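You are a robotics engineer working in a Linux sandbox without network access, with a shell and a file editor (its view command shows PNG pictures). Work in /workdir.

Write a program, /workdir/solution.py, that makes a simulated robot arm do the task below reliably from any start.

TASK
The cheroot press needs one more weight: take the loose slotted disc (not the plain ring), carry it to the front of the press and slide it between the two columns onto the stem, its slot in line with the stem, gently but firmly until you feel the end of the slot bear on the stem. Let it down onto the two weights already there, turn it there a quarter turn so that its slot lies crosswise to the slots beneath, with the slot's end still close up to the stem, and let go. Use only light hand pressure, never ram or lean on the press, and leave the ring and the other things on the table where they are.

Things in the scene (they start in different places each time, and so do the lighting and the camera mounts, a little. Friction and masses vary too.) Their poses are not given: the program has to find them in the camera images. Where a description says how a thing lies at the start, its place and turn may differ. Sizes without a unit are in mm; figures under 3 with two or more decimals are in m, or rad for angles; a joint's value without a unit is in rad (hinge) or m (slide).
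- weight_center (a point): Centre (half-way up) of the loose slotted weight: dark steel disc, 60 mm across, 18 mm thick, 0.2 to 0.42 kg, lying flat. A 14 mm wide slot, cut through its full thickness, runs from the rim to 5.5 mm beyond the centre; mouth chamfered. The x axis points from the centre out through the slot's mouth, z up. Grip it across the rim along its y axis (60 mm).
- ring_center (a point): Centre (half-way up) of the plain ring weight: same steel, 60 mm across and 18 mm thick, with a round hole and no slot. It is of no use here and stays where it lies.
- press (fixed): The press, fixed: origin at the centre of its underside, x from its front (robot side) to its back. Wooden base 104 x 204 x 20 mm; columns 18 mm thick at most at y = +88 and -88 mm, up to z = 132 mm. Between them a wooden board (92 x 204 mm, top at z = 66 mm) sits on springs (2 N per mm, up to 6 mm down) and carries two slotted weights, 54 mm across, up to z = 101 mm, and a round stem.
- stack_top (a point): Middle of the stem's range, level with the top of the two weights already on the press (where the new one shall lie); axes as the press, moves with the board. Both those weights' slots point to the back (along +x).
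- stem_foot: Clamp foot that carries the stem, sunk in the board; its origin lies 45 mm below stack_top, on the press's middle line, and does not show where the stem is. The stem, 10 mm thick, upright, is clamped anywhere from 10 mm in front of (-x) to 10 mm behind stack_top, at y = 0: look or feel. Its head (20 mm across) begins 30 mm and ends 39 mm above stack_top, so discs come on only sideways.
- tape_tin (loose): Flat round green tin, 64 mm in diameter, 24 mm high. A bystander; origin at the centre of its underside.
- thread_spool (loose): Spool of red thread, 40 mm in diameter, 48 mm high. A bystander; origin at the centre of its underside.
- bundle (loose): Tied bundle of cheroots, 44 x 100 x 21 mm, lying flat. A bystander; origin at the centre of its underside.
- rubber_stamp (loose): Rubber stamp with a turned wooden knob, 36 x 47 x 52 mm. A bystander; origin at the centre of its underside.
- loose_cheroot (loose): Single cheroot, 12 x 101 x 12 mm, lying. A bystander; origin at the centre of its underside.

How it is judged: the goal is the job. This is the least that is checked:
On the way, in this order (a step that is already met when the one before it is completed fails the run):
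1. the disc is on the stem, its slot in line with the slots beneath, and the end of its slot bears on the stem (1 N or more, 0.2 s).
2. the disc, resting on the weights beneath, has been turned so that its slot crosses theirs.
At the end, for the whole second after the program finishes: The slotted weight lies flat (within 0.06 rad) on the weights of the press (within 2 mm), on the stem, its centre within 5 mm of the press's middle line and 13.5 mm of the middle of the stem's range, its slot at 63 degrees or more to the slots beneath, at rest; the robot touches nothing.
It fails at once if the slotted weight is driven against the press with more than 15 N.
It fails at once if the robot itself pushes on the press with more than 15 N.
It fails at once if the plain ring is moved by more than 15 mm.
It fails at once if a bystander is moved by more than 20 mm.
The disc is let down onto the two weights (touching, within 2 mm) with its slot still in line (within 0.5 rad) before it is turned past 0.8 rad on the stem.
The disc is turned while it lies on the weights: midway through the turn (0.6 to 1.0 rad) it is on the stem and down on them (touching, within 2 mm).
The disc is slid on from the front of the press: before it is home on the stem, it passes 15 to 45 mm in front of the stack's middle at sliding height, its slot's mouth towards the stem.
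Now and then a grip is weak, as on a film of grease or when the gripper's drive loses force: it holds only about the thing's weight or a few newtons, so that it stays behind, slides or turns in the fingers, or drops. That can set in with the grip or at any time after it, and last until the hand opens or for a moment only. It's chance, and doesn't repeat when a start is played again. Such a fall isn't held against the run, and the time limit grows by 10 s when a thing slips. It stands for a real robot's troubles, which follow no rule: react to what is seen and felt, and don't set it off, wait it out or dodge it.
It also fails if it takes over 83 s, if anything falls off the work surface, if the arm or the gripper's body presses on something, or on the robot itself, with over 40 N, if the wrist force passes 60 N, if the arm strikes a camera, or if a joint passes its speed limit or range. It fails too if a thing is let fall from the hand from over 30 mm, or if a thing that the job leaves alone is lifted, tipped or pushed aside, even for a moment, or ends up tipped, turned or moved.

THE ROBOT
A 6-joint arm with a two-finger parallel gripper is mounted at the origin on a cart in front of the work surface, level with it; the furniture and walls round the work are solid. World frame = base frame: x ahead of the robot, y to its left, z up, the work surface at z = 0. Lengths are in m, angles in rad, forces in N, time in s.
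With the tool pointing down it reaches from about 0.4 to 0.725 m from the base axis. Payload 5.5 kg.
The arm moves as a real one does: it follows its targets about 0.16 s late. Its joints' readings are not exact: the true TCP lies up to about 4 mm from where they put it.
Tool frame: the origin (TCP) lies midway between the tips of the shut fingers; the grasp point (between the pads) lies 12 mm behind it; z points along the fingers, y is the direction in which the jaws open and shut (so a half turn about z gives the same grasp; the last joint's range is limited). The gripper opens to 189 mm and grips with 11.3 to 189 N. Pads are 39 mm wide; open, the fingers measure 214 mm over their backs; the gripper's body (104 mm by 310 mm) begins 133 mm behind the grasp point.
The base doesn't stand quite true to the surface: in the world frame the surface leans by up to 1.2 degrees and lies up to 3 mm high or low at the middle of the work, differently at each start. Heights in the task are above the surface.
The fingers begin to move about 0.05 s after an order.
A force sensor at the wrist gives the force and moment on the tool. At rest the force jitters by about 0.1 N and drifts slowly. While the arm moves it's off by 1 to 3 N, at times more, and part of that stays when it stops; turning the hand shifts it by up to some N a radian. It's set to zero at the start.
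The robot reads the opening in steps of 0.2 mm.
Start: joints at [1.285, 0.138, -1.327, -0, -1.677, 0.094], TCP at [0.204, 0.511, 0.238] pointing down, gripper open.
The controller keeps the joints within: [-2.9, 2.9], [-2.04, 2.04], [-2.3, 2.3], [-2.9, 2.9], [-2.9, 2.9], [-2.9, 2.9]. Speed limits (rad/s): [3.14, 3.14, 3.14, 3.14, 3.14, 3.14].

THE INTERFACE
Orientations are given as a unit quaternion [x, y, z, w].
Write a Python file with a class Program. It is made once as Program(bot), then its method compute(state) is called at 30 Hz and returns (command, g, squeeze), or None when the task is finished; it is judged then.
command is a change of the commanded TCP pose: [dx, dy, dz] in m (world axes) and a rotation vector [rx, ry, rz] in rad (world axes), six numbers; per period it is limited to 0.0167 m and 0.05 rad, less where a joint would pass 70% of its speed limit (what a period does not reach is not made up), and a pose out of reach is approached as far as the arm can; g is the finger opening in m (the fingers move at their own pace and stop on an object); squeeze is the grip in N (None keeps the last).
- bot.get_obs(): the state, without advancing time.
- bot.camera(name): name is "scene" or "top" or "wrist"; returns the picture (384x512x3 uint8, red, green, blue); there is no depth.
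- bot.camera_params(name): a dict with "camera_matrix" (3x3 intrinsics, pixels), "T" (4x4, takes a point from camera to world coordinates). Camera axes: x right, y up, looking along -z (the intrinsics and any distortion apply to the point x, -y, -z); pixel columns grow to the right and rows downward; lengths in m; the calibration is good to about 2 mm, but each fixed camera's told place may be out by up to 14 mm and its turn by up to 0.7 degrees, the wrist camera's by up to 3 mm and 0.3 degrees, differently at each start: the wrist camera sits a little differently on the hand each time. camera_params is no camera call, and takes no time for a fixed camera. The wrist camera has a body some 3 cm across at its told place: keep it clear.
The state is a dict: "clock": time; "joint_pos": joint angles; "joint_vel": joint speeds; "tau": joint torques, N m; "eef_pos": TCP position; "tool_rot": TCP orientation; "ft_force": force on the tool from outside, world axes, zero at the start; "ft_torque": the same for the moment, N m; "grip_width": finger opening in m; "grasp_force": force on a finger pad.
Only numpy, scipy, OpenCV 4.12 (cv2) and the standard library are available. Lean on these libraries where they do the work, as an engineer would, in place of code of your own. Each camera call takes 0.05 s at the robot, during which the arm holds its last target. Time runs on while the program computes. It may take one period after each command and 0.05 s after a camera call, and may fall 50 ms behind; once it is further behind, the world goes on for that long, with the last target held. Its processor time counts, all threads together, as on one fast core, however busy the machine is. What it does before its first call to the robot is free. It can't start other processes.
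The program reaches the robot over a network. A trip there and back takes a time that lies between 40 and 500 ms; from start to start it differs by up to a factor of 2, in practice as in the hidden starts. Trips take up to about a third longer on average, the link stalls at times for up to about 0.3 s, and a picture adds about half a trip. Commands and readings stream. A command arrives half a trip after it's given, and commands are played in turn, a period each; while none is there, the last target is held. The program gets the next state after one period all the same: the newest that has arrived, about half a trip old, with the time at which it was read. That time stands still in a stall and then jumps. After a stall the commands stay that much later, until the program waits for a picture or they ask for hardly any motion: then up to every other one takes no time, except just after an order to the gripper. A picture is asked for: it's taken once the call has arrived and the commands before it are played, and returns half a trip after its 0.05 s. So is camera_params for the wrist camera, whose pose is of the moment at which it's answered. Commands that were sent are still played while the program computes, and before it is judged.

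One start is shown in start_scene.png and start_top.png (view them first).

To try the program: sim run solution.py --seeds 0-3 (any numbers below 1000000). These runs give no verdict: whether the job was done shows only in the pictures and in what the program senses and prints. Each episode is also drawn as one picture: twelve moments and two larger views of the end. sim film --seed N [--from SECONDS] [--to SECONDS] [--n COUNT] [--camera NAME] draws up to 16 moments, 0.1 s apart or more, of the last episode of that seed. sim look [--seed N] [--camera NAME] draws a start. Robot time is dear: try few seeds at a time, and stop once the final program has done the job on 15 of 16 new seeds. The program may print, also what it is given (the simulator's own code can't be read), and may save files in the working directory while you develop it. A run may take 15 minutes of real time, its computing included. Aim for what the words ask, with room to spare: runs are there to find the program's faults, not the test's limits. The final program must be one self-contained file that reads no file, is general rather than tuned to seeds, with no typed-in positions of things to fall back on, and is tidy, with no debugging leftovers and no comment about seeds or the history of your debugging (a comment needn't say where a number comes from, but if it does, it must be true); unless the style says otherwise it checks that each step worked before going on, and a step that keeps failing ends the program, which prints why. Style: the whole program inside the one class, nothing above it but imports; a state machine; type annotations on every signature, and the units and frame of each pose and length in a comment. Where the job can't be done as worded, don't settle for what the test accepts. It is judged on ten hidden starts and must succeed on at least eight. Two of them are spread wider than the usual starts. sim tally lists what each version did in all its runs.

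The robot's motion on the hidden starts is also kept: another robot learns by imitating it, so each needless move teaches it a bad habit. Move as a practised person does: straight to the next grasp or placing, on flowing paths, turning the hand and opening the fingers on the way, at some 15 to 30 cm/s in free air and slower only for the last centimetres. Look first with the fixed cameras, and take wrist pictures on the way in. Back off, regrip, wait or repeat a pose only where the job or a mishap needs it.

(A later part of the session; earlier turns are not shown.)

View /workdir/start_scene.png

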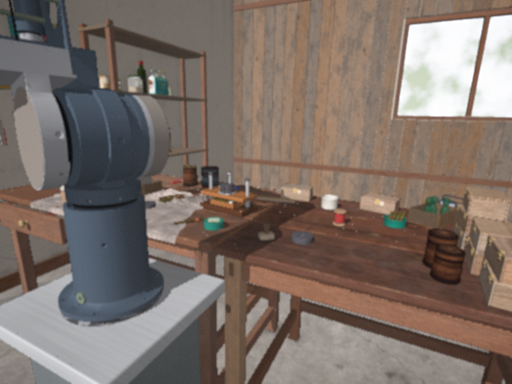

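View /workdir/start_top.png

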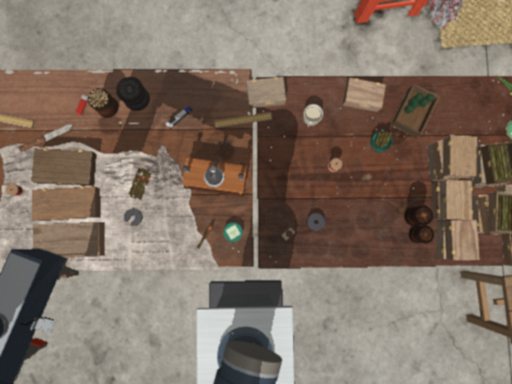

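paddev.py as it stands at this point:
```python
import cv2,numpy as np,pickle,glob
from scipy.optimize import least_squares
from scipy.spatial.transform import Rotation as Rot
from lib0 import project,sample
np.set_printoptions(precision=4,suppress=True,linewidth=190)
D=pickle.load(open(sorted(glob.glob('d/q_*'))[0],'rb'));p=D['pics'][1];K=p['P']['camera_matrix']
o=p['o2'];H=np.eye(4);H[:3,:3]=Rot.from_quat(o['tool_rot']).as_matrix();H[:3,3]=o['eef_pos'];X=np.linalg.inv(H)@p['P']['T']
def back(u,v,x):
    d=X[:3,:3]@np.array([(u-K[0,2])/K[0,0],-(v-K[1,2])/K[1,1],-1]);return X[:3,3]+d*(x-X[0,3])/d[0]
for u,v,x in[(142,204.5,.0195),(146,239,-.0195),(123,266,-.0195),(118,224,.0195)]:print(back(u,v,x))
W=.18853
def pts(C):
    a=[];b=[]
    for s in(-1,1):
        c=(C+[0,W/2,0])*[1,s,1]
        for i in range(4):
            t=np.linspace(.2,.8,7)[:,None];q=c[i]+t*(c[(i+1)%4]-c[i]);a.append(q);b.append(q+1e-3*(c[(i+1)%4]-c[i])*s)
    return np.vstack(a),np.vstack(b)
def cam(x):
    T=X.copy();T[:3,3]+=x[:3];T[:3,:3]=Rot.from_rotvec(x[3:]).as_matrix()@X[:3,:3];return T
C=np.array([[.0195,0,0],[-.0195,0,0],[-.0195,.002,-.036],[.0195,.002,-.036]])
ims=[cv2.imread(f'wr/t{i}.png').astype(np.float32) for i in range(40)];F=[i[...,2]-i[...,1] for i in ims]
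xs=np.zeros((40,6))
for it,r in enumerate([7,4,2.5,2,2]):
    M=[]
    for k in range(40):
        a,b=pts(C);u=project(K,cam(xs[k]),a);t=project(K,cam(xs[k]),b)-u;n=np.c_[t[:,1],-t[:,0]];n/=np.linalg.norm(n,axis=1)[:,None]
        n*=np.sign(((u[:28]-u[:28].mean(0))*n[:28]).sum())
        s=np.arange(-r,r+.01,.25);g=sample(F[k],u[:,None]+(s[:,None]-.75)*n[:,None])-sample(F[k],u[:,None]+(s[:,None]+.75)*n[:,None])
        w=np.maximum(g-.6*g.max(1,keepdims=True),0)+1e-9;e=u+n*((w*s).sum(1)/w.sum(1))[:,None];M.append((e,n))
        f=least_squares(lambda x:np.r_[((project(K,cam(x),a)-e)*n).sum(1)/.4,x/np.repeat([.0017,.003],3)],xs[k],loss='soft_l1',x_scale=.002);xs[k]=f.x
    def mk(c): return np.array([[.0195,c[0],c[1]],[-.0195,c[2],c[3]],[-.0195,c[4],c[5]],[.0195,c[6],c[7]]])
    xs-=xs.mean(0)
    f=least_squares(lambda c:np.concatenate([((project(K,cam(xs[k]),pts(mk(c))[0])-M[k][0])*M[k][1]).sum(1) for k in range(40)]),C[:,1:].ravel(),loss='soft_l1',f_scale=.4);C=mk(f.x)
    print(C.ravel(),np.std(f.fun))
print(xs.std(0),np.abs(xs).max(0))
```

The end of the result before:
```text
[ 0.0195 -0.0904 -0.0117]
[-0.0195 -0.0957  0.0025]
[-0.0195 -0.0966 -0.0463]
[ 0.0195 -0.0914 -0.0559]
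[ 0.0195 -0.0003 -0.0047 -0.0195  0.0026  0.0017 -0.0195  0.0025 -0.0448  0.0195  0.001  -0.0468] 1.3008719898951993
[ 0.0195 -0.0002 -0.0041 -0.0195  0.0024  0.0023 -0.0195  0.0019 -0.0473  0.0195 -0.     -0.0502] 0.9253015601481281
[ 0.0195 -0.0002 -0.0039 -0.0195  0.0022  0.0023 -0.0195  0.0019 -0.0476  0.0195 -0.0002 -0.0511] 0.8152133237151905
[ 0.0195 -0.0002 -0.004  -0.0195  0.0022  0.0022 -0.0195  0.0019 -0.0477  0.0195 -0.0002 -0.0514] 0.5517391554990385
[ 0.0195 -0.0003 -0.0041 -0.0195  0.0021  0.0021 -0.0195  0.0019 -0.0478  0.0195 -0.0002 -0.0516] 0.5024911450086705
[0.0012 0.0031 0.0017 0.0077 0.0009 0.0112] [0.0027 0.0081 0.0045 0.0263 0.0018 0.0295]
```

```bash
cd /workdir; cat > solution.py <<'E'
from collections.abc import Callable, Generator
from typing import Any, NamedTuple

import cv2
import numpy as np
from scipy import ndimage
from scipy.interpolate import BSpline
from scipy.optimize import least_squares
from scipy.spatial.transform import Rotation


class Program:
    """Slides the slotted weight onto the stem of the cheroot press and turns it crosswise.

    Lengths are in m, angles in rad, forces in N, times in s. Poses are 4x4 matrices in the
    world (base) frame unless a comment names another frame. A yaw is the heading of a frame's
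    x axis about world z. The disc's frame has its origin at its centre and x through the slot's
    mouth; the press's frame has its origin at stack_top and x from its front to its back.

    Each state is a generator that yields one command per period and returns the next state:
      survey -> approach -> locate -> grasp -> carry -> aim -> slide -> feel -> lower -> turn
             -> release -> retreat
    and after a mishap: recover (disc lost), put_back (disc askew), back_out (way blocked),
    regrip (disc slipped on the stem).
    """

    Steps = Generator[np.ndarray, None, Any]
    # Camera position in a thing's frame (m) -> points on its outline (m) and their tangents.
    Outline = Callable[[np.ndarray], tuple[np.ndarray, np.ndarray]]

    class View(NamedTuple):
        image: np.ndarray   # RGB, float32
        matrix: np.ndarray  # intrinsics, pixels
        pose: np.ndarray    # camera pose, world frame

    class GiveUp(Exception):
        """A step keeps failing; the message says why."""

    RATE = 30.0  # commands per s
    TRIES = 4    # mishaps of one kind that end the program

    # The things, m.
    DISC_RADIUS = 0.030
    DISC_HALF = 0.009                      # half the thickness
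    SLOT_HALF = 0.007                      # half the width
    SLOT_END = -0.0055                     # x in the disc's frame
    STEM_RADIUS = 0.005
    HEAD_RADIUS = 0.010
    HEAD_RIM = 0.034                       # z in the press's frame
    STACK_TOP = 0.101                      # above the work surface
    BOARD_TOP = -0.035                     # z in the press's frame
    BOARD_HALF = np.array([0.046, 0.102])  # x, y in the press's frame
    BASE_HALF = np.array([0.052, 0.102])   # x, y in the press's frame

    # The robot, m.
    SHOULDER = np.array([0.0, 0.0, 0.295])  # on the axis of joint 2, world frame
    ARM_OFFSET = 0.0514                     # from the base axis to the plane of the wrist
    WRIST_LENGTH = 0.478                    # from the axis of joint 5 to the TCP
    SENSOR_LENGTH = 0.283                   # from the force sensor to a held disc's centre
    REACH = (0.33, 0.78)                    # distance from the base axis
    ROLL_LIMIT = 2.84                       # rad, joint 6, with a margin
    # Corners of a red pad as the wrist camera sees it: tool frame, y from the jaw's face.
    PAD = np.array([[0.0185, 0.0009, -0.001], [-0.0185, 0.0009, -0.001],
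                    [-0.0185, 0.0009, -0.050], [0.0185, 0.0009, -0.050]])

    # The job.
    LOOK_OPENING = 0.120   # m
    GRASP_OPENING = 0.080  # m
    SHUT_OPENING = 0.048   # m
    SQUEEZE = 60.0         # N
    LOOK_HEIGHT = 0.075    # m, TCP above the surface, clear of the bystanders
    CLEAR_HEIGHT = 0.170   # m, TCP above the surface, clear of the press
    TIP_HEIGHT = 0.0055    # m, fingertips above the held disc's underside
    STAND_OFF = 0.090      # m, disc in front of the stack's middle before it is slid on
    SLIDE_GAP = 0.005      # m, disc's underside above the stack while it is slid on
    FEEL_RANGE = 0.009     # m, last part of the slide, made with the wrist alone
    BEAR_FORCE = 3.0       # N, slot's end on the stem
    REST_FORCE = 2.2       # N, disc on the stack
    JAM_FORCE = 7.0        # N, sideways

    def __init__(self, bot: Any) -> None:
        self.bot = bot
        self.obs = bot.get_obs()
        self.stale = 0                   # periods since the last fresh reading
        self.target = self._tcp()        # commanded TCP pose
        self.opening = float(self.obs["grip_width"])  # commanded, m
        self.lens = np.eye(3)            # wrist camera's intrinsics, pixels
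        self.mount: np.ndarray | None = None  # wrist camera's pose, tool frame
        self.reaction = 0.0              # s, from an order until its effect is read
        self.candidates: list[np.ndarray] = []  # likely disc poses, best first
        self.disc = np.eye(4)            # the disc where it was last seen lying
        self.held = np.eye(4)            # the disc in the hand, tool frame
        self.press = np.eye(4)
        self.press_is_rough = True       # so far seen only by the top camera
        self.stem = np.zeros(3)          # stem's axis level with stack_top, m, world frame
        self.free_load = np.zeros(3)     # N, world axes, read with the disc touching nothing
        self.has_borne = False           # the slot's end has been felt on the stem
        self.mishaps: dict[str, int] = {}
        self.action = self._survey()

    def compute(self, state: dict) -> tuple[np.ndarray, float, float] | None:
        self.stale = self.stale + 1 if state["clock"] == self.obs["clock"] else 0
        self.obs = state
        while True:
            try:
                return next(self.action), self.opening, self.SQUEEZE
            except StopIteration as end:
                if end.value is None:
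                    return None
                self.action = end.value()
            except self.GiveUp as reason:
                self._say(f"giving up: {reason}")
                return None

    # ------------------------------------------------------------------ states

    def _survey(self) -> Steps:
        """Find the press and the disc roughly with the top camera."""
        if self.mount is None:
            self._calibrate_wrist()
        told = self.bot.camera_params("top")
        view = self.View(self.bot.camera("top").astype(np.float32), told["camera_matrix"], told["T"])
        press = self._spot_press(view)
        if press is not None:
            self.press, self.press_is_rough = press, True
            ahead = np.array([0.55, 0.0, self.DISC_HALF])  # m, middle of the reachable surface
            self.candidates = self._spot_discs(view, ahead, (0.28, 0.56))[:2]
        if press is None or not self.candidates:
            self._mishap("the top camera does not show both the press and a disc")
            yield from self._pause(0.2)
            return self._survey
        return self._approach

    def _approach(self) -> Steps:
        """Swing round to above the disc, turning the hand and setting the fingers on the way."""
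        self.disc = self.candidates.pop(0)
        start, end = self.target[:3, 3], self.disc[:3, 3].copy()
        beside_press = self._press_distance(end) < 0.10
        end[2] = self.CLEAR_HEIGHT if beside_press else self.LOOK_HEIGHT
        share = np.linspace(0.0, 1.0, 5)
        radius = np.interp(share, [0, 1], [np.hypot(*start[:2]), np.hypot(*end[:2])])
        bearing = np.interp(share, [0, 1], np.arctan2([start[1], end[1]], [start[0], end[0]]))
        arc = np.c_[radius * np.cos(bearing), radius * np.sin(bearing),
                    np.interp(share, [0, 1], [max(start[2], self.CLEAR_HEIGHT), self.CLEAR_HEIGHT])]
        if start[2] < self.CLEAR_HEIGHT:
            way = [*arc, end]
        elif bearing[0] * bearing[-1] > 0:
            way = [arc[2], (arc[-1] + end) / 2, end]
        else:
            way = [*arc[1:], end]
        self.opening = self.LOOK_OPENING
        yield from self._glide(way, self._grasp_yaw(), 0.30)
        return self._locate

    def _locate(self) -> Steps:
        """Measure the disc with the wrist camera and make sure that it is the slotted one."""
        view = yield from self._look()
        disc = self._find_disc(view, self.disc[:3, 3], 0.05)
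        if disc is None:
            self._mishap("the wrist camera shows no slotted disc where it should lie")
            return self._approach if self.candidates else self._withdraw
        if self.press_is_rough:
            # The top camera's error is much the same for the press as for the disc.
            self.press[:2, 3] += disc[:2, 3] - self.disc[:2, 3]
            self.press[2, 3] += (disc[2, 3] - self.disc[2, 3]) / 2
            self.press_is_rough = False
        self.disc = disc
        if self.target[2, 3] - disc[2, 3] > 0.11:
            self.opening = self.GRASP_OPENING
            above = disc[:3, 3] + [0, 0, 0.06]
            yield from self._glide([[*above[:2], self.target[2, 3]], above], self._grasp_yaw(), 0.2)
            return self._locate
        return self._grasp

    def _grasp(self) -> Steps:
        """Come down round the disc and grip it across the rim."""
        tips = self.disc[:3, 3] + [0, 0, self.TIP_HEIGHT - self.DISC_HALF]
        rise = self.target[2, 3] - tips[2]
        unloaded = self._load()
        self.opening = self.GRASP_OPENING

        def struck() -> bool:
            return self._load()[2] - unloaded[2] > 10.0

        way = [tips + [0, 0, 0.8 * rise], tips + [0, 0, 0.4 * rise], tips]
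        yield from self._glide(way, self._grasp_yaw(), 0.15, struck)
        yield from self._settle(0.002, struck)
        if struck():
            self._mishap("the fingers met something on the way down")
            return self._recover
        if not (yield from self._grip()):
            self._mishap("the fingers did not get a firm grip on the disc")
            return self._recover
        self.held = np.linalg.inv(self._tcp()) @ self.disc
        self.held[1, 3] = 0.0
        return self._carry

    def _carry(self) -> Steps:
        """Lift the disc and take it round the near column to the front of the press."""
        ready = self._hand_for(self._point(self.press, [-self.STAND_OFF, 0, 0]), self.SLIDE_GAP + 0.004)
        start, end = self.target[:3, 3], ready[:3, 3]
        x, y, _ = self._point(np.linalg.inv(self.press), start)
        top = np.array([*start[:2], max(end[2], start[2] + 0.02)])
        way = [(start + top) / 2, top]
        if x > -0.07:
            corner = [-0.10, np.copysign(min(0.2, abs(y) + 0.04), y), 0]
            way.append([*self._point(self.press, corner)[:2], top[2]])
        yield from self._glide([*way, end], self._yaw(ready), 0.25, self._lost)
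        if self._lost():
            self._mishap("the disc slipped out of the fingers")
            return self._recover
        return self._aim

    def _aim(self) -> Steps:
        """Measure the press, the stem and the disc in the hand, all in one picture."""
        view = yield from self._look()
        if self._lost():
            self._mishap("the disc slipped out of the fingers")
            return self._recover
        if not self._measure_press(view):
            self._mishap("the wrist camera does not show the press and its stem")
            return self._aim
        hand = self._tcp()
        disc = self._fit_disc(view, hand @ self.held, (0.004, 0.004, 0.1, 0.1))
        if disc is None:
            self._mishap("the disc is not in the fingers as it was gripped")
            return self._put_back
        self.held = np.linalg.inv(hand) @ disc
        tilt = np.arccos(disc[2, 2])
        self._say(f"disc in the hand at {np.round(self.held[:3, 3] * 1e3, 1)} mm, tilt {tilt:.3f} rad")
        if tilt > 0.08 or self.held[2, 3] > 0.003 or abs(self.held[0, 3]) > 0.006:
            self._mishap("the disc has shifted in the fingers")
            return self._put_back
        return self._slide

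    def _slide(self) -> Steps:
        """Line the slot up with the stem and slide the disc on until it is nearly home."""
        ahead = self.press[:3, 0]
        nearly = self._hand_for(self._home() - self.FEEL_RANGE * ahead, self.SLIDE_GAP)
        end = nearly[:3, 3]
        length = (end - self.target[:3, 3]) @ ahead
        self.free_load = self._load()

        def blocked() -> bool:
            return self._lost() or self._side_force() > self.JAM_FORCE

        way = [end - share * length * ahead for share in (0.85, 0.65, 0.3, 0.0)]
        yield from self._glide(way, self._yaw(nearly), 0.055, blocked)
        if self._lost():
            self._mishap("the disc slipped out of the fingers")
            return self._recover
        if blocked():
            self._mishap("the disc met something on its way onto the stem")
            return self._back_out
        return self._feel

    def _feel(self) -> Steps:
        """Ease the disc forward until the end of its slot bears on the stem."""
        ahead = self.press[:3, 0]
        creep = 0.0007 / self.reaction  # m/s, allows 0.7 mm of overshoot
        firm = 0                        # periods with the slot's end bearing
        loads = []
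        for _ in range(int(8 * self.RATE)):
            left = (self._home() - self._point(self.target, self.held[:3, 3])) @ ahead
            push = (self.free_load - self._load()) @ ahead
            if abs(push) < 1.0:
                loads.append(self._load())
            if self._lost() or left < -0.005:
                break
            firm = firm + 1 if push > self.BEAR_FORCE - 1.0 else 0
            if firm > 0.35 * self.RATE:
                beyond = (self._point(self._tcp(), self.held[:3, 3]) - self._home()) @ ahead
                self._say(f"slot's end bears with {push:.1f} N, {beyond * 1e3:.1f} mm past its expected place")
                if beyond < -0.003:
                    self._mishap("the disc met something on its way onto the stem")
                    return self._back_out
                self.has_borne = beyond < 0.002
                self.free_load[2] = np.median(np.reshape(loads or self.free_load, (-1, 3))[-15:, 2])
                return self._lower
            speed = np.clip((left - 0.002) / 0.15, creep, 0.015)
            waiting = push > self.BEAR_FORCE - 1.0 or self.stale > 1
            yield self._nudge(ahead * (0.0 if waiting else speed / self.RATE))
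        self._mishap("the stem was not felt at the end of the slot")
        self.has_borne = False
        return self._recover if self._lost() else self._lower

    def _lower(self) -> Steps:
        """Let the disc down onto the stack, easing it off the stem on the way."""
        ahead = self.press[:3, 0]
        slack = max((self.target[:3, 3] - self._tcp()[:3, 3]) @ ahead, 0.0) + 0.0004  # m
        creep = 0.0012 / self.reaction  # m/s
        loads = []
        while True:
            gap = self._point(self.target, self.held[:3, 3])[2] - self.DISC_HALF - self.stem[2]
            loads.append(self._load()[2] - self.free_load[2] - 0.5 * self._side_force())
            if np.mean(loads[-3:]) > self.REST_FORCE:
                break
            if gap < -0.0055 or self._lost():
                self._mishap("the stack was not felt beneath the disc")
                return self._release
            down = 0.0 if self.stale > 1 else (2 * creep if gap > 0.002 else creep) / self.RATE
            back = min(slack, 0.3 * down)
            slack -= back
            yield self._nudge(-back * ahead - [0, 0, down])
        self._say(f"disc rests on the stack, {-gap * 1e3:.1f} mm below its expected height")
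        return self._turn if self.has_borne and abs(self.held[0, 3]) < 0.002 else self._release

    def _turn(self) -> Steps:
        """Turn the disc on the stack, about the hand's own axis, until its slot is crosswise."""
        start = self.target.copy()
        turned = self._wrap(self._yaw(start @ self.held) - self._yaw(self.press))
        sense = np.sign(turned) if abs(turned) > 0.3 else self._turn_sense()
        angle = sense * np.pi / 2 - turned

        for share in self._profile(abs(angle) / 1.1, 0.35):
            if self._side_force() > self.JAM_FORCE + 2.0:
                self._mishap("the disc binds on the stem")
                break
            yield self._command(start @ self._pose(np.zeros(3), -angle * share))
        yield from self._pause(0.15)
        return self._release

    def _release(self) -> Steps:
        """Let go of the disc on the stack and see how it lies."""
        self.opening = self.GRASP_OPENING
        yield from self._pause(1.0, lambda: self.obs["grip_width"] > self.GRASP_OPENING - 0.008)
        view = self._wrist_view()
        disc = self._find_disc_on_stem(view)
        if disc is None:
            self._mishap("the disc is not seen on the stem")
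            return self._recover
        self.disc = disc
        turned = abs(self._wrap(self._yaw(disc) - self._yaw(self.press)))
        stem = self._point(np.linalg.inv(disc), self.stem)
        gap = stem[0] - self.STEM_RADIUS - self.SLOT_END
        self._say(f"slot at {np.degrees(turned):.0f} deg to those beneath, its end {gap * 1e3:.1f} mm "
                  f"from the stem, stem {stem[1] * 1e3:.1f} mm off the slot's middle")
        if self.has_borne and abs(turned - np.pi / 2) < 0.2 and gap < 0.003:
            return self._retreat
        self._mishap("the disc is on the stem but not yet seated and crosswise")
        return self._regrip

    def _retreat(self) -> Steps:
        """Lift the open hand clear of the press."""
        yield from self._glide([self.target[:3, 3] + [0, 0, 0.07]], self._yaw(self.target), 0.2)
        yield from self._settle(0.005)
        self._say("done")
        return None

    def _regrip(self) -> Steps:
        """Grip the disc afresh where it lies on the stack and take up the job from there."""
        tips = self.disc[:3, 3] + [0, 0, self.TIP_HEIGHT - self.DISC_HALF]
        yield from self._glide([tips], self._yaw(self.target), 0.03)
        yield from self._settle(0.0007)
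        self.free_load = self._load()
        if not (yield from self._grip()):
            return self._release
        self.held = np.linalg.inv(self._tcp()) @ self.disc
        self.held[1, 3] = 0.0
        return self._turn

    def _back_out(self) -> Steps:
        """Draw the disc straight back off the stem."""
        ahead = self.press[:3, 0]
        length = (self.target[:3, 3] - self.press[:3, 3]) @ ahead + self.STAND_OFF
        yield from self._glide([self.target[:3, 3] - length * ahead], self._yaw(self.target), 0.05)
        return self._aim

    def _put_back(self) -> Steps:
        """Set the disc down where it was picked up, to grip it afresh."""
        yield from self._pause(0.1)
        return self._recover

    def _recover(self) -> Steps:
        """Open the hand and look for the disc beneath it."""
        yield from self._pause(0.1)
        raise self.GiveUp("recover")

    def _withdraw(self) -> Steps:
        """Swing the arm out of the top camera's view of the work."""
        yield from self._pause(0.1)
        raise self.GiveUp("withdraw")

    # ------------------------------------------------------------------ planning

    def _grasp_yaw(self) -> float:
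        """Hand yaw nearest to the slot's that joint 6 allows and that clears the press."""
        centre, slot = self.disc[:3, 3], self._yaw(self.disc)
        facing = self._facing(centre)
        side = self.GRASP_OPENING / 2 + 0.017  # m, from the TCP to a finger's back
        backs = np.array([[x, y, 0.0] for x in (-0.02, 0.0, 0.02) for y in (-side, side)])
        best = (np.inf, slot)
        for skew in np.linspace(-1.0, 1.0, 101):
            roll = self._wrap(facing - slot - skew)
            fingers = self._point(self._pose(centre, slot + skew), backs)
            cramped = max(0.006 - self._press_distance(fingers).min(), 0.0)
            if abs(roll) <= self.ROLL_LIMIT:
                best = min(best, (abs(skew) + 200 * cramped, facing - roll))
        return best[1]

    def _turn_sense(self) -> float:
        """The way round (+1 is anticlockwise from above) that keeps joint 6 nearer its middle."""
        return 1.0 if self.obs["joint_pos"][5] > 0 else -1.0

    def _home(self) -> np.ndarray:
        """Below the disc's centre when its slot's end touches the stem; m, world frame."""
        return self.stem - (self.SLOT_END + self.STEM_RADIUS) * self.press[:3, 0]

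    def _hand_for(self, spot: np.ndarray, gap: float) -> np.ndarray:
        """TCP pose that holds the disc, slot in line with the press, gap (m) above spot (m, world)."""
        hand = self._hand_pose(np.zeros(3), self._yaw(self.press) + self._yaw(self.held))
        hand[:3, 3] = spot + [0, 0, gap + self.DISC_HALF] - hand[:3, :3] @ self.held[:3, 3]
        return hand

    def _press_distance(self, points: np.ndarray) -> np.ndarray:
        """Level distance (m) of world points from the press's footprint; negative over it."""
        outside = np.abs(self._point(np.linalg.inv(self.press), points)[..., :2]) - self.BASE_HALF
        return np.linalg.norm(np.maximum(outside, 0), axis=-1) + np.minimum(outside.max(axis=-1), 0)

    def _facing(self, position: np.ndarray) -> float:
        """Hand yaw at which joint 6 is zero, for a TCP position (m, world frame)."""
        return np.arctan2(position[1], position[0]) + np.arcsin(self.ARM_OFFSET / np.hypot(*position[:2]))

    # ------------------------------------------------------------------ moving and feeling

    def _command(self, pose: np.ndarray) -> np.ndarray:
        """The command that takes the commanded TCP pose to pose."""
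        turn = Rotation.from_matrix(pose[:3, :3] @ self.target[:3, :3].T).as_rotvec()
        shift = pose[:3, 3] - self.target[:3, 3]
        self.target = pose
        return np.r_[shift, turn]

    def _profile(self, cruise: float, ramp: float) -> np.ndarray:
        """Share of a move done after each period, given its time at full speed and a ramp's (s)."""
        duration = max(cruise + ramp, 1.5 * ramp)
        count = int(np.ceil(duration * self.RATE))
        time = (np.arange(count) + 0.5) / count * duration
        speed = np.sin(np.minimum(np.minimum(time, duration - time) / ramp, 1.0) * np.pi / 2) ** 2
        return np.cumsum(speed) / speed.sum()

    def _glide(self, way: list, yaw: float, speed: float,
               stop: Callable[[], bool] = lambda: False) -> Steps:
        """Follow a spline with control points way (m, world) at speed (m/s), ending at yaw, upright."""
        points = np.vstack([self.target[:3, 3], *way])
        degree = min(3, len(points) - 1)
        knots = np.r_[[0] * degree, np.linspace(0, 1, len(points) - degree + 1), [1] * degree]
        curve = BSpline(knots, points, degree)(np.linspace(0, 1, 200))
        along = np.r_[0, np.cumsum(np.linalg.norm(np.diff(curve, axis=0), axis=1))]
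        # Joint 6 is what is interpolated, so that it stays within its range.
        first = self._wrap(self._facing(points[0]) - self._yaw(self.target))
        last = self._wrap(self._facing(points[-1]) - yaw)
        upright = self._hand_pose(points[0], self._yaw(self.target))
        lean = Rotation.from_matrix(self.target[:3, :3] @ upright[:3, :3].T).as_rotvec()
        sweep = abs(self._facing(points[-1]) - last - self._facing(points[0]) + first)
        cruise = max(along[-1] / speed, sweep / 1.25, abs(last - first) / 1.8)
        for share in self._profile(cruise, 0.4):
            if stop():
                return
            position = np.array([np.interp(share * along[-1], along, axis) for axis in curve.T])
            pose = self._hand_pose(position, self._facing(position) - first - share * (last - first))
            pose[:3, :3] = Rotation.from_rotvec((1 - share) * lean).as_matrix() @ pose[:3, :3]
            yield self._command(pose)

    def _nudge(self, shift: np.ndarray) -> np.ndarray:
        """The command for a small shift (m, world axes) that leaves the elbow still.

        The joints have much friction, so one that reverses in contact lags by millimetres.
        Pushing with joint 5 and lowering with joint 2 needs no reversal and barely tips the hand.
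        """
        position, up = self.target[:3, 3], np.array([0.0, 0.0, 1.0])
        facing = self._facing(position)
        axis = np.array([-np.sin(facing), np.cos(facing), 0.0])  # of joints 2 and 5, world axes
        levers = np.c_[np.cross(up, position), np.cross(axis, position - self.SHOULDER),
                       np.cross(axis, self.WRIST_LENGTH * up)]
        _, shoulder, wrist = np.linalg.solve(levers, shift)
        pose = self.target.copy()
        pose[:3, :3] = Rotation.from_rotvec((shoulder - wrist) * axis).as_matrix() @ pose[:3, :3]
        pose[:3, 3] += shift
        return self._command(pose)

    def _pause(self, limit: float, until: Callable[[], bool] = lambda: False) -> Steps:
        """Hold still until a condition is met, at most for limit (s)."""
        for _ in range(int(limit * self.RATE)):
            if until():
                return
            yield np.zeros(6)

    def _settle(self, within: float, stop: Callable[[], bool] = lambda: False) -> Steps:
        """Let the arm come to within a distance (m) of its target."""
        def there() -> bool:
            return stop() or np.linalg.norm(self.obs["eef_pos"] - self.target[:3, 3]) < within

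        yield from self._pause(1.2 + self.reaction, there)

    def _grip(self) -> Steps:
        """Shut the fingers; returns whether they hold something as wide as the disc, firmly."""
        def firm() -> bool:
            width_error = abs(self.obs["grip_width"] - 2 * self.DISC_RADIUS)
            return width_error < 0.004 and self.obs["grasp_force"] > 0.5 * self.SQUEEZE

        self.opening = self.SHUT_OPENING
        yield from self._pause(0.7 + self.reaction, firm)
        return firm()

    def _lost(self) -> bool:
        """Whether the fingers have shut on nothing."""
        return self.obs["grip_width"] < 2 * self.DISC_RADIUS - 0.007

    def _load(self) -> np.ndarray:
        """Force at the held disc (N, world axes); sideways from the moment, which drifts less."""
        moment = self.obs["ft_torque"] / self.SENSOR_LENGTH
        return np.array([-moment[1], moment[0], self.obs["ft_force"][2]])

    def _side_force(self) -> float:
        """Level contact force on the held disc, N."""
        return float(np.linalg.norm((self._load() - self.free_load)[:2]))

    def _mishap(self, what: str) -> None:
        self._say(what)
        self.mishaps[what] = self.mishaps.get(what, 0) + 1
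        if self.mishaps[what] >= self.TRIES:
            raise self.GiveUp(f"{what} ({self.TRIES} times)")

    def _say(self, text: str) -> None:
        print(f"{self.obs['clock']:5.1f} s: {text}")

    # ------------------------------------------------------------------ seeing

    def _look(self) -> Steps:
        """Let the arm arrive; returns a wrist view."""
        yield from self._settle(0.0015)
        return self._wrist_view()

    def _wrist_view(self) -> View:
        image = self.bot.camera("wrist").astype(np.float32)
        self.obs = self.bot.get_obs()
        return self.View(image, self.lens, self._tcp() @ self.mount)

    def _calibrate_wrist(self) -> None:
        """Correct the wrist camera's told mount by where it sees the open fingers' red pads."""
        asked = self.bot.get_obs()["clock"]
        told = self.bot.camera_params("wrist")
        self.reaction = float(np.clip(self.bot.get_obs()["clock"] - asked, 0.08, 0.6)) + 0.2
        self.lens, self.mount = told["camera_matrix"], np.linalg.inv(self._tcp()) @ told["T"]
        image = self._wrist_view().image
        corners = self.PAD + [0, self.obs["grip_width"] / 2, 0]
        pads = [self._polygon(corners[::-1], 7), self._polygon(corners * [1, -1, 1], 7)]
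        points, tangents = np.concatenate(pads, axis=1)
        # Fitted in the camera's frame, in which the mount's errors are independent.
        to_camera = np.linalg.inv(self.mount)
        outline = self._point(to_camera, points), tangents @ to_camera[:3, :3].T
        redness = self.View(image[..., :1] - image[..., 1:2], self.lens, np.eye(4))
        error, found = self._fit(redness, np.eye(4), lambda _: outline,
                                 [0.0018] * 3 + [0.003] * 3, (7, 3, 2))
        if found.mean() < 0.6:
            raise self.GiveUp("the wrist camera does not show the fingers' pads")
        self.mount = self.mount @ np.linalg.inv(error)

    def _spot_press(self, view: View) -> np.ndarray | None:
        """Rough pose of the press: dark weights on a bright plate in the middle of a board."""
        step = 0.003  # m per map cell
        tones = view._replace(image=self._tones(view.image))
        grid = self._grid(np.array([0.6, 0.0, self.STACK_TOP + self.BOARD_TOP]), (0.27, 0.45), step)
        plan = self._sample(tones, grid)
        radius = np.linalg.norm(self._grid(np.zeros(3), (0.048, 0.048), step), axis=-1)
        bright = np.select([radius < 0.011, radius < 0.027, radius < 0.035], [0.3, -1.0, 1.0], 0.3)
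        score = np.zeros(plan.shape[:2])
        for channel, template in enumerate([bright, radius > 0.035]):
            padded = np.pad(plan[..., channel], len(radius) // 2, mode="edge")
            template = cv2.GaussianBlur(template.astype(np.float32), (0, 0), 1)
            score += cv2.matchTemplate(padded, template, cv2.TM_CCOEFF_NORMED)
        border, tangents = self._board_outline(np.zeros(3))
        outward = np.cross(tangents, [0, 0, 1])
        yaws = np.arange(-0.9, 0.9, 0.02)
        best, best_score = None, 1.4
        for cell in self._peaks(score, 0.6, 4):
            poses = [self._pose(grid[cell] - [0, 0, self.BOARD_TOP], yaw) for yaw in yaws]
            inner, outer = (self._sample(tones, np.array([self._point(p, border + d * outward) for p in poses]))
                            for d in (-0.006, 0.007))
            edge = np.clip((inner - outer) @ [1.0, 0.5, 0.0] / 0.3, -1, 1).mean(axis=1)
            edge = ndimage.gaussian_filter1d(edge, 1.5)
            if score[cell] + 2 * edge.max() > best_score:
                best, best_score = poses[edge.argmax()], score[cell] + 2 * edge.max()
        return best

    def _spot_discs(self, view: View, centre: np.ndarray, half: tuple[float, float]) -> list[np.ndarray]:
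        """Rough poses of the grey discs within half (m, x and y) of centre (m, world), slotted first."""
        step = 0.003  # m per map cell
        tones = view._replace(image=self._tones(view.image))
        grid = self._grid(centre + [0, 0, self.DISC_HALF / 2], half, step)
        margin = 13   # cells
        plan = self._sample(tones, self._grid(grid.mean(axis=(0, 1)), np.add(half, margin * step), step))

        def circle(radius: float) -> np.ndarray:
            cells = margin + np.rint(self._circle(radius / step, np.arange(16) * np.pi / 8)[0]).astype(int)
            return np.stack([plan[i:i + grid.shape[0], j:j + grid.shape[1]] for i, j, _ in cells])

        inside, rim, outside = circle(0.016), circle(0.023), circle(0.037)
        contrast = np.abs(outside - rim).sum(axis=-1)
        score = (contrast / (contrast + 2 * np.abs(rim - inside).sum(axis=-1) + 0.2)).mean(axis=0)
        light, warm, green = np.moveaxis(np.median(rim, axis=0), -1, 0)
        distance = np.hypot(grid[..., 0], grid[..., 1])
        score = ndimage.gaussian_filter(score, 1) * (
            (light < 5.0) & (np.abs(warm) < 0.5) & (np.abs(green) < 0.35)
            & (distance > self.REACH[0]) & (distance < self.REACH[1])
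            & (np.linalg.norm(grid[..., :2] - self.press[:2, 3], axis=-1) > 0.045))
        discs = []
        for cell in self._peaks(score, 0.35, 5):
            pose, slot = self._spot_slot(tones, grid[cell] - [0, 0, self.DISC_HALF / 2])
            discs.append((score[cell] + 0.5 * min(slot / np.median(contrast[:, cell[0], cell[1]]), 0.6), pose))
        self.dbg = [(round(float(a), 2), b[:2, 3]) for a, b in sorted(discs, key=lambda disc: -disc[0])]
        return [pose for _, pose in sorted(discs, key=lambda disc: -disc[0])]

    def _spot_slot(self, tones: View, centre: np.ndarray) -> tuple[np.ndarray, float]:
        """Pose of a disc at centre (m, world) and its slot's contrast with the steel on both sides."""
        probes = np.array([[x, y, 0.0] for y in (0.0, -0.013, 0.013) for x in np.linspace(0.008, 0.021, 6)])
        poses = [self._pose(centre, yaw) for yaw in np.arange(120) * np.pi / 60]
        slot, right, left = np.split(self._sample(tones, np.array([self._point(p, probes) for p in poses])), 3, 1)
        contrast = np.minimum(np.abs(slot - right).sum(axis=-1), np.abs(slot - left).sum(axis=-1))
        contrast = ndimage.gaussian_filter1d(contrast.mean(axis=1), 2.5, mode="wrap")
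        return poses[contrast.argmax()], contrast.max()

    def _find_disc(self, view: View, near: np.ndarray, within: float) -> np.ndarray | None:
        """Exact pose of the slotted disc lying within a distance (m) of near (m, world), if any."""
        for guess in self._spot_discs(view, near, (within, within))[:3]:
            disc = self._fit_disc(view, guess, (0.01, 0.012, 0.015, 0.2))
            if disc is not None:
                return disc
        return None

    def _find_disc_on_stem(self, view: View) -> np.ndarray | None:
        """Exact pose of the disc lying on the stack between the open fingers, if it does."""
        guess = self._tcp() @ self.held
        guess = self._pose([*guess[:2, 3], self.stem[2] + self.DISC_HALF - 0.0015], self._yaw(guess))
        return self._fit_disc(view, guess, (0.004, 0.001, 0.015, 0.2))

    def _fit_disc(self, view: View, guess: np.ndarray,
                  spread: tuple[float, float, float, float]) -> np.ndarray | None:
        """Fit the disc to a view; spread is the guess's: level (m), height (m), tilt and yaw (rad)."""
        level, height, tilt, yaw = spread
        red, green, blue = np.moveaxis(view.image, -1, 0)
        colours = view._replace(image=np.dstack([(red + green + blue) / 3, 1.5 * (red - blue)]))
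        pose, found = self._fit(colours, guess, self._disc_outline,
                                [level, level, height, tilt, tilt, yaw], (5, 3, 2, 1.5))
        self.dbg2 = (found[:48].mean(), found[48:].mean())
        return pose if found[:48].mean() > 0.6 and found[48:].mean() > 0.5 else None

    def _measure_press(self, view: View) -> bool:
        """Update the poses of the press and its stem from a wrist view; returns whether it worked."""
        yellowness = view._replace(image=view.image[..., 1:2] - view.image[..., 2:])
        border, tangents = self._board_outline(np.zeros(3))
        outward = np.cross(tangents, [0, 0, 1])
        shifts = self._grid(np.zeros(3), (0.036, 0.036), 0.003).reshape(-1, 1, 3)
        inner, outer = (self._sample(yellowness, self._point(self.press, shifts + border + d * outward))
                        for d in (-0.004, 0.004))
        guess = self.press @ self._pose(shifts[np.clip(inner - outer, -20, 20).mean(axis=(1, 2)).argmax(), 0], 0)
        press, found = self._fit(yellowness, guess, self._board_outline,
                                 [0.01, 0.01, 0.015, 0.01, 0.01, 0.1], (9, 4, 2))
        self.dbg3 = [found.mean()]
        if found.mean() < 0.6:
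            return False
        self.press = self._pose(press[:3, 3], self._yaw(press))

        grey = view._replace(image=np.repeat(view.image.mean(axis=2, keepdims=True), 2, axis=2))
        rim, tangents = self._circle(self.HEAD_RADIUS, np.arange(32) * np.pi / 16)
        outward = np.cross(tangents, [0, 0, 1])
        spots = self._grid(np.array([0, 0, self.HEAD_RIM]), (0.012, 0.003), 0.0005).reshape(-1, 1, 3)
        inner, outer = (self._sample(grey, self._point(self.press, spots + rim + d * outward))
                        for d in (-0.001, 0.001))
        spot = spots[np.minimum(np.abs(inner - outer), 25).mean(axis=(1, 2)).argmax(), 0]
        head, found = self._fit(grey, self.press @ self._pose(spot, 0), lambda _: (rim, tangents),
                                [0.002, 0.002] + [1e-4] * 4, (2, 1.5))
        self.dbg3.append(found.mean())
        self.stem = head[:3, 3] - [0, 0, self.HEAD_RIM]
        return found.mean() > 0.5

    def _fit(self, view: View, guess: np.ndarray, outline: Outline, spread: list[float],
             reaches: tuple[float, ...]) -> tuple[np.ndarray, np.ndarray]:
        """Fit a thing's outline to a picture's edges; returns its pose and which points found one.

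        spread is the guess's uncertainty along (m) and about (rad) its own axes. Edges are sought
        within each of reaches (pixels) in turn; in a one-channel image they must fall outward.
        """
        def posed(change: np.ndarray) -> np.ndarray:
            moved = np.eye(4)
            moved[:3, 3], turn = np.split(change * spread, 2)
            moved[:3, :3] = cv2.Rodrigues(turn)[0]
            return guess @ moved

        def misfit(change: np.ndarray) -> np.ndarray:
            return ((self._project(view, self._point(posed(change), points)) - edges) * normals).sum(axis=1)

        def residuals(change: np.ndarray) -> np.ndarray:
            error = misfit(change) / (0.2 * reach)
            return np.r_[weights * np.sign(error) * np.sqrt(np.log1p(error ** 2)), change]

        change = np.zeros(6)
        for reach in reaches:
            pose = posed(change)
            points, tangents = outline(self._point(np.linalg.inv(pose), view.pose[:3, 3]))
            pixels = self._project(view, self._point(pose, points))
            along = self._project(view, self._point(pose, points + 1e-4 * tangents)) - pixels
            normals = along[:, ::-1] * [-1, 1] / np.linalg.norm(along, axis=1, keepdims=True)
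            offsets = np.arange(-reach - 1.0, reach + 1.01, 0.25)
            profile = self._remap(view.image, pixels[:, None] + offsets[:, None] * normals[:, None])
            slope = -4 * ndimage.gaussian_filter1d(profile, 2.0, axis=1, order=1, mode="nearest")
            slope = np.maximum(slope[..., 0], 0) if slope.shape[2] == 1 else np.linalg.norm(slope, axis=2)
            crest = (slope == ndimage.maximum_filter1d(slope, 5, axis=1)) & (np.abs(offsets) <= reach)
            best = np.clip((crest * slope / (1 + (offsets / reach) ** 2)).argmax(axis=1), 1, len(offsets) - 2)
            before, peak, after = (slope[np.arange(len(best)), best + k] for k in (-1, 0, 1))
            refined = np.clip((after - before) / (2 * (2 * peak - before - after) + 1e-6), -1, 1)
            edges = pixels + (offsets[best] + 0.25 * refined)[:, None] * normals
            weights = crest[np.arange(len(best)), best] * np.minimum(peak / 8.0, 1.0)
            change = least_squares(residuals, change, method="lm", xtol=1e-3, ftol=1e-3).x
        self.dbg4 = (pixels, edges, weights)
        return posed(change), (weights > 0.3) & (np.abs(misfit(change)) < 0.8)

    def _disc_outline(self, eye: np.ndarray) -> tuple[np.ndarray, np.ndarray]:
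        """The disc's silhouette from eye (m, disc's frame): 48 points of the rim, then the slot."""
        mouth, end, half = 0.025, self.SLOT_END, self.SLOT_HALF
        slot = self._polygon(np.array([[mouth, -half, 0], [end, -half, 0], [end, half, 0], [mouth, half, 0]]), 8)
        points, tangents = np.concatenate([self._circle(self.DISC_RADIUS, np.linspace(0.42, 2 * np.pi - 0.42, 48)),
                                           slot[:, [*range(8), 10, 11, 12, 13, *range(16, 24)]]], axis=1)
        wall_shows = ((eye - points) * np.cross(tangents, [0, 0, 1])).sum(axis=1) > 0
        points[:, 2] = np.where(wall_shows, -self.DISC_HALF, self.DISC_HALF)
        return points, tangents

    def _board_outline(self, eye: np.ndarray) -> tuple[np.ndarray, np.ndarray]:
        """The border of the board's top (m, press's frame), the same from any eye above it."""
        corners = np.array([[1, -1], [1, 1], [-1, 1], [-1, -1]]) * self.BOARD_HALF
        return tuple(self._polygon(np.c_[corners, [self.BOARD_TOP] * 4], 16))

    # ------------------------------------------------------------------ geometry

    def _tcp(self) -> np.ndarray:
        """The TCP's pose as last read."""
        pose = np.eye(4)
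        pose[:3, :3] = Rotation.from_quat(self.obs["tool_rot"]).as_matrix()
        pose[:3, 3] = self.obs["eef_pos"]
        return pose

    def _sample(self, view: View, points: np.ndarray) -> np.ndarray:
        """The picture's values at a 2-D array of points (m, world frame)."""
        return self._remap(view.image, self._project(view, points))

    def _hand_pose(self, position: np.ndarray, yaw: float) -> np.ndarray:
        """TCP pose pointing down at position (m, world frame)."""
        return self._pose(position, yaw) @ np.diag([1.0, -1.0, -1.0, 1.0])

    @staticmethod
    def _pose(position: np.ndarray, yaw: float) -> np.ndarray:
        """Level pose at position (m), in the frame in which position is given."""
        c, s = np.cos(yaw), np.sin(yaw)
        return np.array([[c, -s, 0, position[0]], [s, c, 0, position[1]], [0, 0, 1, position[2]], [0, 0, 0, 1]])

    @staticmethod
    def _point(pose: np.ndarray, points: np.ndarray) -> np.ndarray:
        """Points (m) given in the frame of pose, in the frame in which pose is given."""
        return np.asarray(points) @ pose[:3, :3].T + pose[:3, 3]

    @staticmethod
    def _yaw(pose: np.ndarray) -> float:
        return float(np.arctan2(pose[1, 0], pose[0, 0]))

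    @staticmethod
    def _wrap(angle: float) -> float:
        return (angle + np.pi) % (2 * np.pi) - np.pi

    @staticmethod
    def _project(view: View, points: np.ndarray) -> np.ndarray:
        """Pixels (column, row) of points (m, world frame)."""
        rays = ((points - view.pose[:3, 3]) @ view.pose[:3, :3] * [1, -1, -1]) @ view.matrix.T
        return rays[..., :2] / rays[..., 2:]

    @staticmethod
    def _remap(image: np.ndarray, pixels: np.ndarray) -> np.ndarray:
        values = cv2.remap(image, pixels.astype(np.float32), None, cv2.INTER_LINEAR,
                           borderMode=cv2.BORDER_REPLICATE)
        return values.reshape(*pixels.shape[:2], -1)

    @staticmethod
    def _tones(image: np.ndarray) -> np.ndarray:
        """Log lightness, warmth and greenness; the last two hardly change in shadow."""
        red, green, blue = np.moveaxis(np.log(image + 8), -1, 0)
        return np.dstack([(red + green + blue) / 3, 1.5 * (red - blue), 3 * green - 1.5 * (red + blue)])

    @staticmethod
    def _grid(centre: np.ndarray, half: tuple[float, float], step: float) -> np.ndarray:
        """Level grid of points out to half (x, y) round centre; m, in the frame of centre."""
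        x, y = (np.arange(-round(h / step), round(h / step) + 1) * step for h in half)
        return centre + np.stack(np.meshgrid(x, y, [0.0], indexing="ij"), axis=-1)[:, :, 0]

    @staticmethod
    def _peaks(score: np.ndarray, least: float, count: int) -> list[tuple[int, int]]:
        """Cells of the highest local maxima of a map."""
        cells = np.argwhere((score == ndimage.maximum_filter(score, 15)) & (score > least))
        return sorted(map(tuple, cells), key=lambda cell: -score[cell])[:count]

    @staticmethod
    def _circle(radius: float, angles: np.ndarray) -> np.ndarray:
        """Points and anticlockwise tangents of a level circle round the origin."""
        c, s, zero = np.cos(angles), np.sin(angles), np.zeros(len(angles))
        return np.array([radius * np.c_[c, s, zero], np.c_[-s, c, zero]])

    @staticmethod
    def _polygon(corners: np.ndarray, count: int) -> np.ndarray:
        """Points and tangents along a polygon's sides, count to a side, clear of the corners."""
        sides = np.roll(corners, -1, axis=0) - corners
        points = corners[:, None] + np.linspace(0.12, 0.88, count)[:, None] * sides[:, None]
        tangents = np.repeat(sides / np.linalg.norm(sides, axis=1, keepdims=True), count, axis=0)
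        return np.array([points.reshape(-1, 3), tangents])
E
cat > off.py <<'E'
import cv2,numpy as np,pickle,glob,time,sys
from solution import Program
from scipy.spatial.transform import Rotation as Rot
np.set_printoptions(precision=4,suppress=True,linewidth=190)
Ds=[pickle.load(open(f,'rb')) for f in sorted(glob.glob('d/q_*'))]
class Bot:
    def __init__(s,p): s.p=p
    def get_obs(s): return s.p['o2']
    def camera(s,n): return s.p['im']
    def camera_params(s,n): return s.p['P']
def draw(P,im,c=None,h=50,k=4):
    px,e,w=P.dbg4;c=px.mean(0) if c is None else c;x,y=np.int32(c)-h;x=max(x,0);y=max(y,0)
    o=cv2.resize(np.ascontiguousarray(im[y:y+2*h,x:x+2*h,::-1]).astype(np.uint8),(400,400),interpolation=cv2.INTER_CUBIC);k=200/h
    for a,b,ww in zip(px,e,w):
        cv2.circle(o,np.int32((a-[x,y]+.5)*k),1,(0,255,0),-1)
        if ww>.3:cv2.circle(o,np.int32((b-[x,y]+.5)*k),1,(0,0,255),-1)
    return o
def sheet(ims,n,f='m.png'):
    ims=ims+[ims[0]*0]*(-len(ims)%n);cv2.imwrite(f,np.vstack([np.hstack(ims[i:i+n]) for i in range(0,len(ims),n)]))
if __name__=='__main__':
  p=dict(Ds[0]['pics'][1]);E=[];R=[]
  for i in range(40):
    p['im']=cv2.imread(f'wr/t{i}.png')[...,::-1];P=Program(Bot(p));P._calibrate_wrist()
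    X=np.linalg.inv(P._tcp())@p['P']['T'];e=P.mount@np.linalg.inv(X);E.append(np.r_[P.mount[:3,3]-X[:3,3],Rot.from_matrix(e[:3,:3]).as_rotvec(),e[:3,3]]);R.append(P.dbg4[1]-P.dbg4[0])
  print(np.mean(E,0),np.std(E,0),np.abs(E).max(0),np.mean(R,0).reshape(8,7,2).mean(1).ravel().round(2),np.std(R))
  tp=Ds[1]['pics'][0]['P']
  for i in range(40):
    v=P.View(cv2.imread(f'tops/t{i}.png')[...,::-1].astype(np.float32),tp['camera_matrix'],tp['T']);t=time.time()
    P.press=P._spot_press(v);d=P._spot_discs(v,np.array([.55,0,.009]),(.28,.56));print(i,'%.2f'%(time.time()-t),P.press[:2,3],round(P._yaw(P.press),2),round(P._yaw(d[0]),2),P.dbg[:3])
  ims=[]
  for D in Ds:
    P=Program(Bot(D['pics'][1]));P._calibrate_wrist();p=D['pics'][0];v=P.View(p['im'].astype(np.float32),p['P']['camera_matrix'],p['P']['T'])
    P.press=P._spot_press(v);d=P._spot_discs(v,np.array([.55,0,.009]),(.28,.56))[0];print('top',d[:3,3],P.press[:3,3],P._yaw(P.press))
    for p in D['pics'][2:]:
        P.bot.p=p;v=P._wrist_view();t=time.time()
        if p['tag'] in('hover13','hover7','low','touch'):
            e=P._find_disc(v,d[:3,3],.05);print(p['tag'],e[:3,3],P._yaw(e),e[:2,2],P.dbg2,P.dbg,time.time()-t);ims.append(draw(P,p['im']))
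        else:
            if p['tag']=='grip':held=np.linalg.inv(P._tcp())@e
            if p['tag'][0] in 'su':
                ok=P._measure_press(v);print('   press',ok,P.dbg3,P.press[:3,3],P._yaw(P.press),P.stem);
                if p['tag']!='up':ims.append(draw(P,p['im'],h=25))
            e=P._fit_disc(v,P._tcp()@held,(.004,.004,.1,.1));h=np.linalg.inv(P._tcp())@e;print(p['tag'],h[:3,3],P._yaw(h),h[:2,2],P.dbg2,time.time()-t)
            if p['tag'][0] in 's':ims.append(draw(P,p['im']))
  sheet(ims,5)
E
python3 off.py
```

View /workdir/m.png

```text
Traceback (most recent call last):
  File "/workdir/off.py", line 23, in <module>
    p['im']=cv2.imread(f'wr/t{i}.png')[...,::-1];P=Program(Bot(p));P._calibrate_wrist()
                                                                   ~~~~~~~~~~~~~~~~~~^^
  File "/workdir/solution.py", line 556, in _calibrate_wrist
    raise self.GiveUp("the wrist camera does not show the fingers' pads")
solution.Program.GiveUp: the wrist camera does not show the fingers' pads
```

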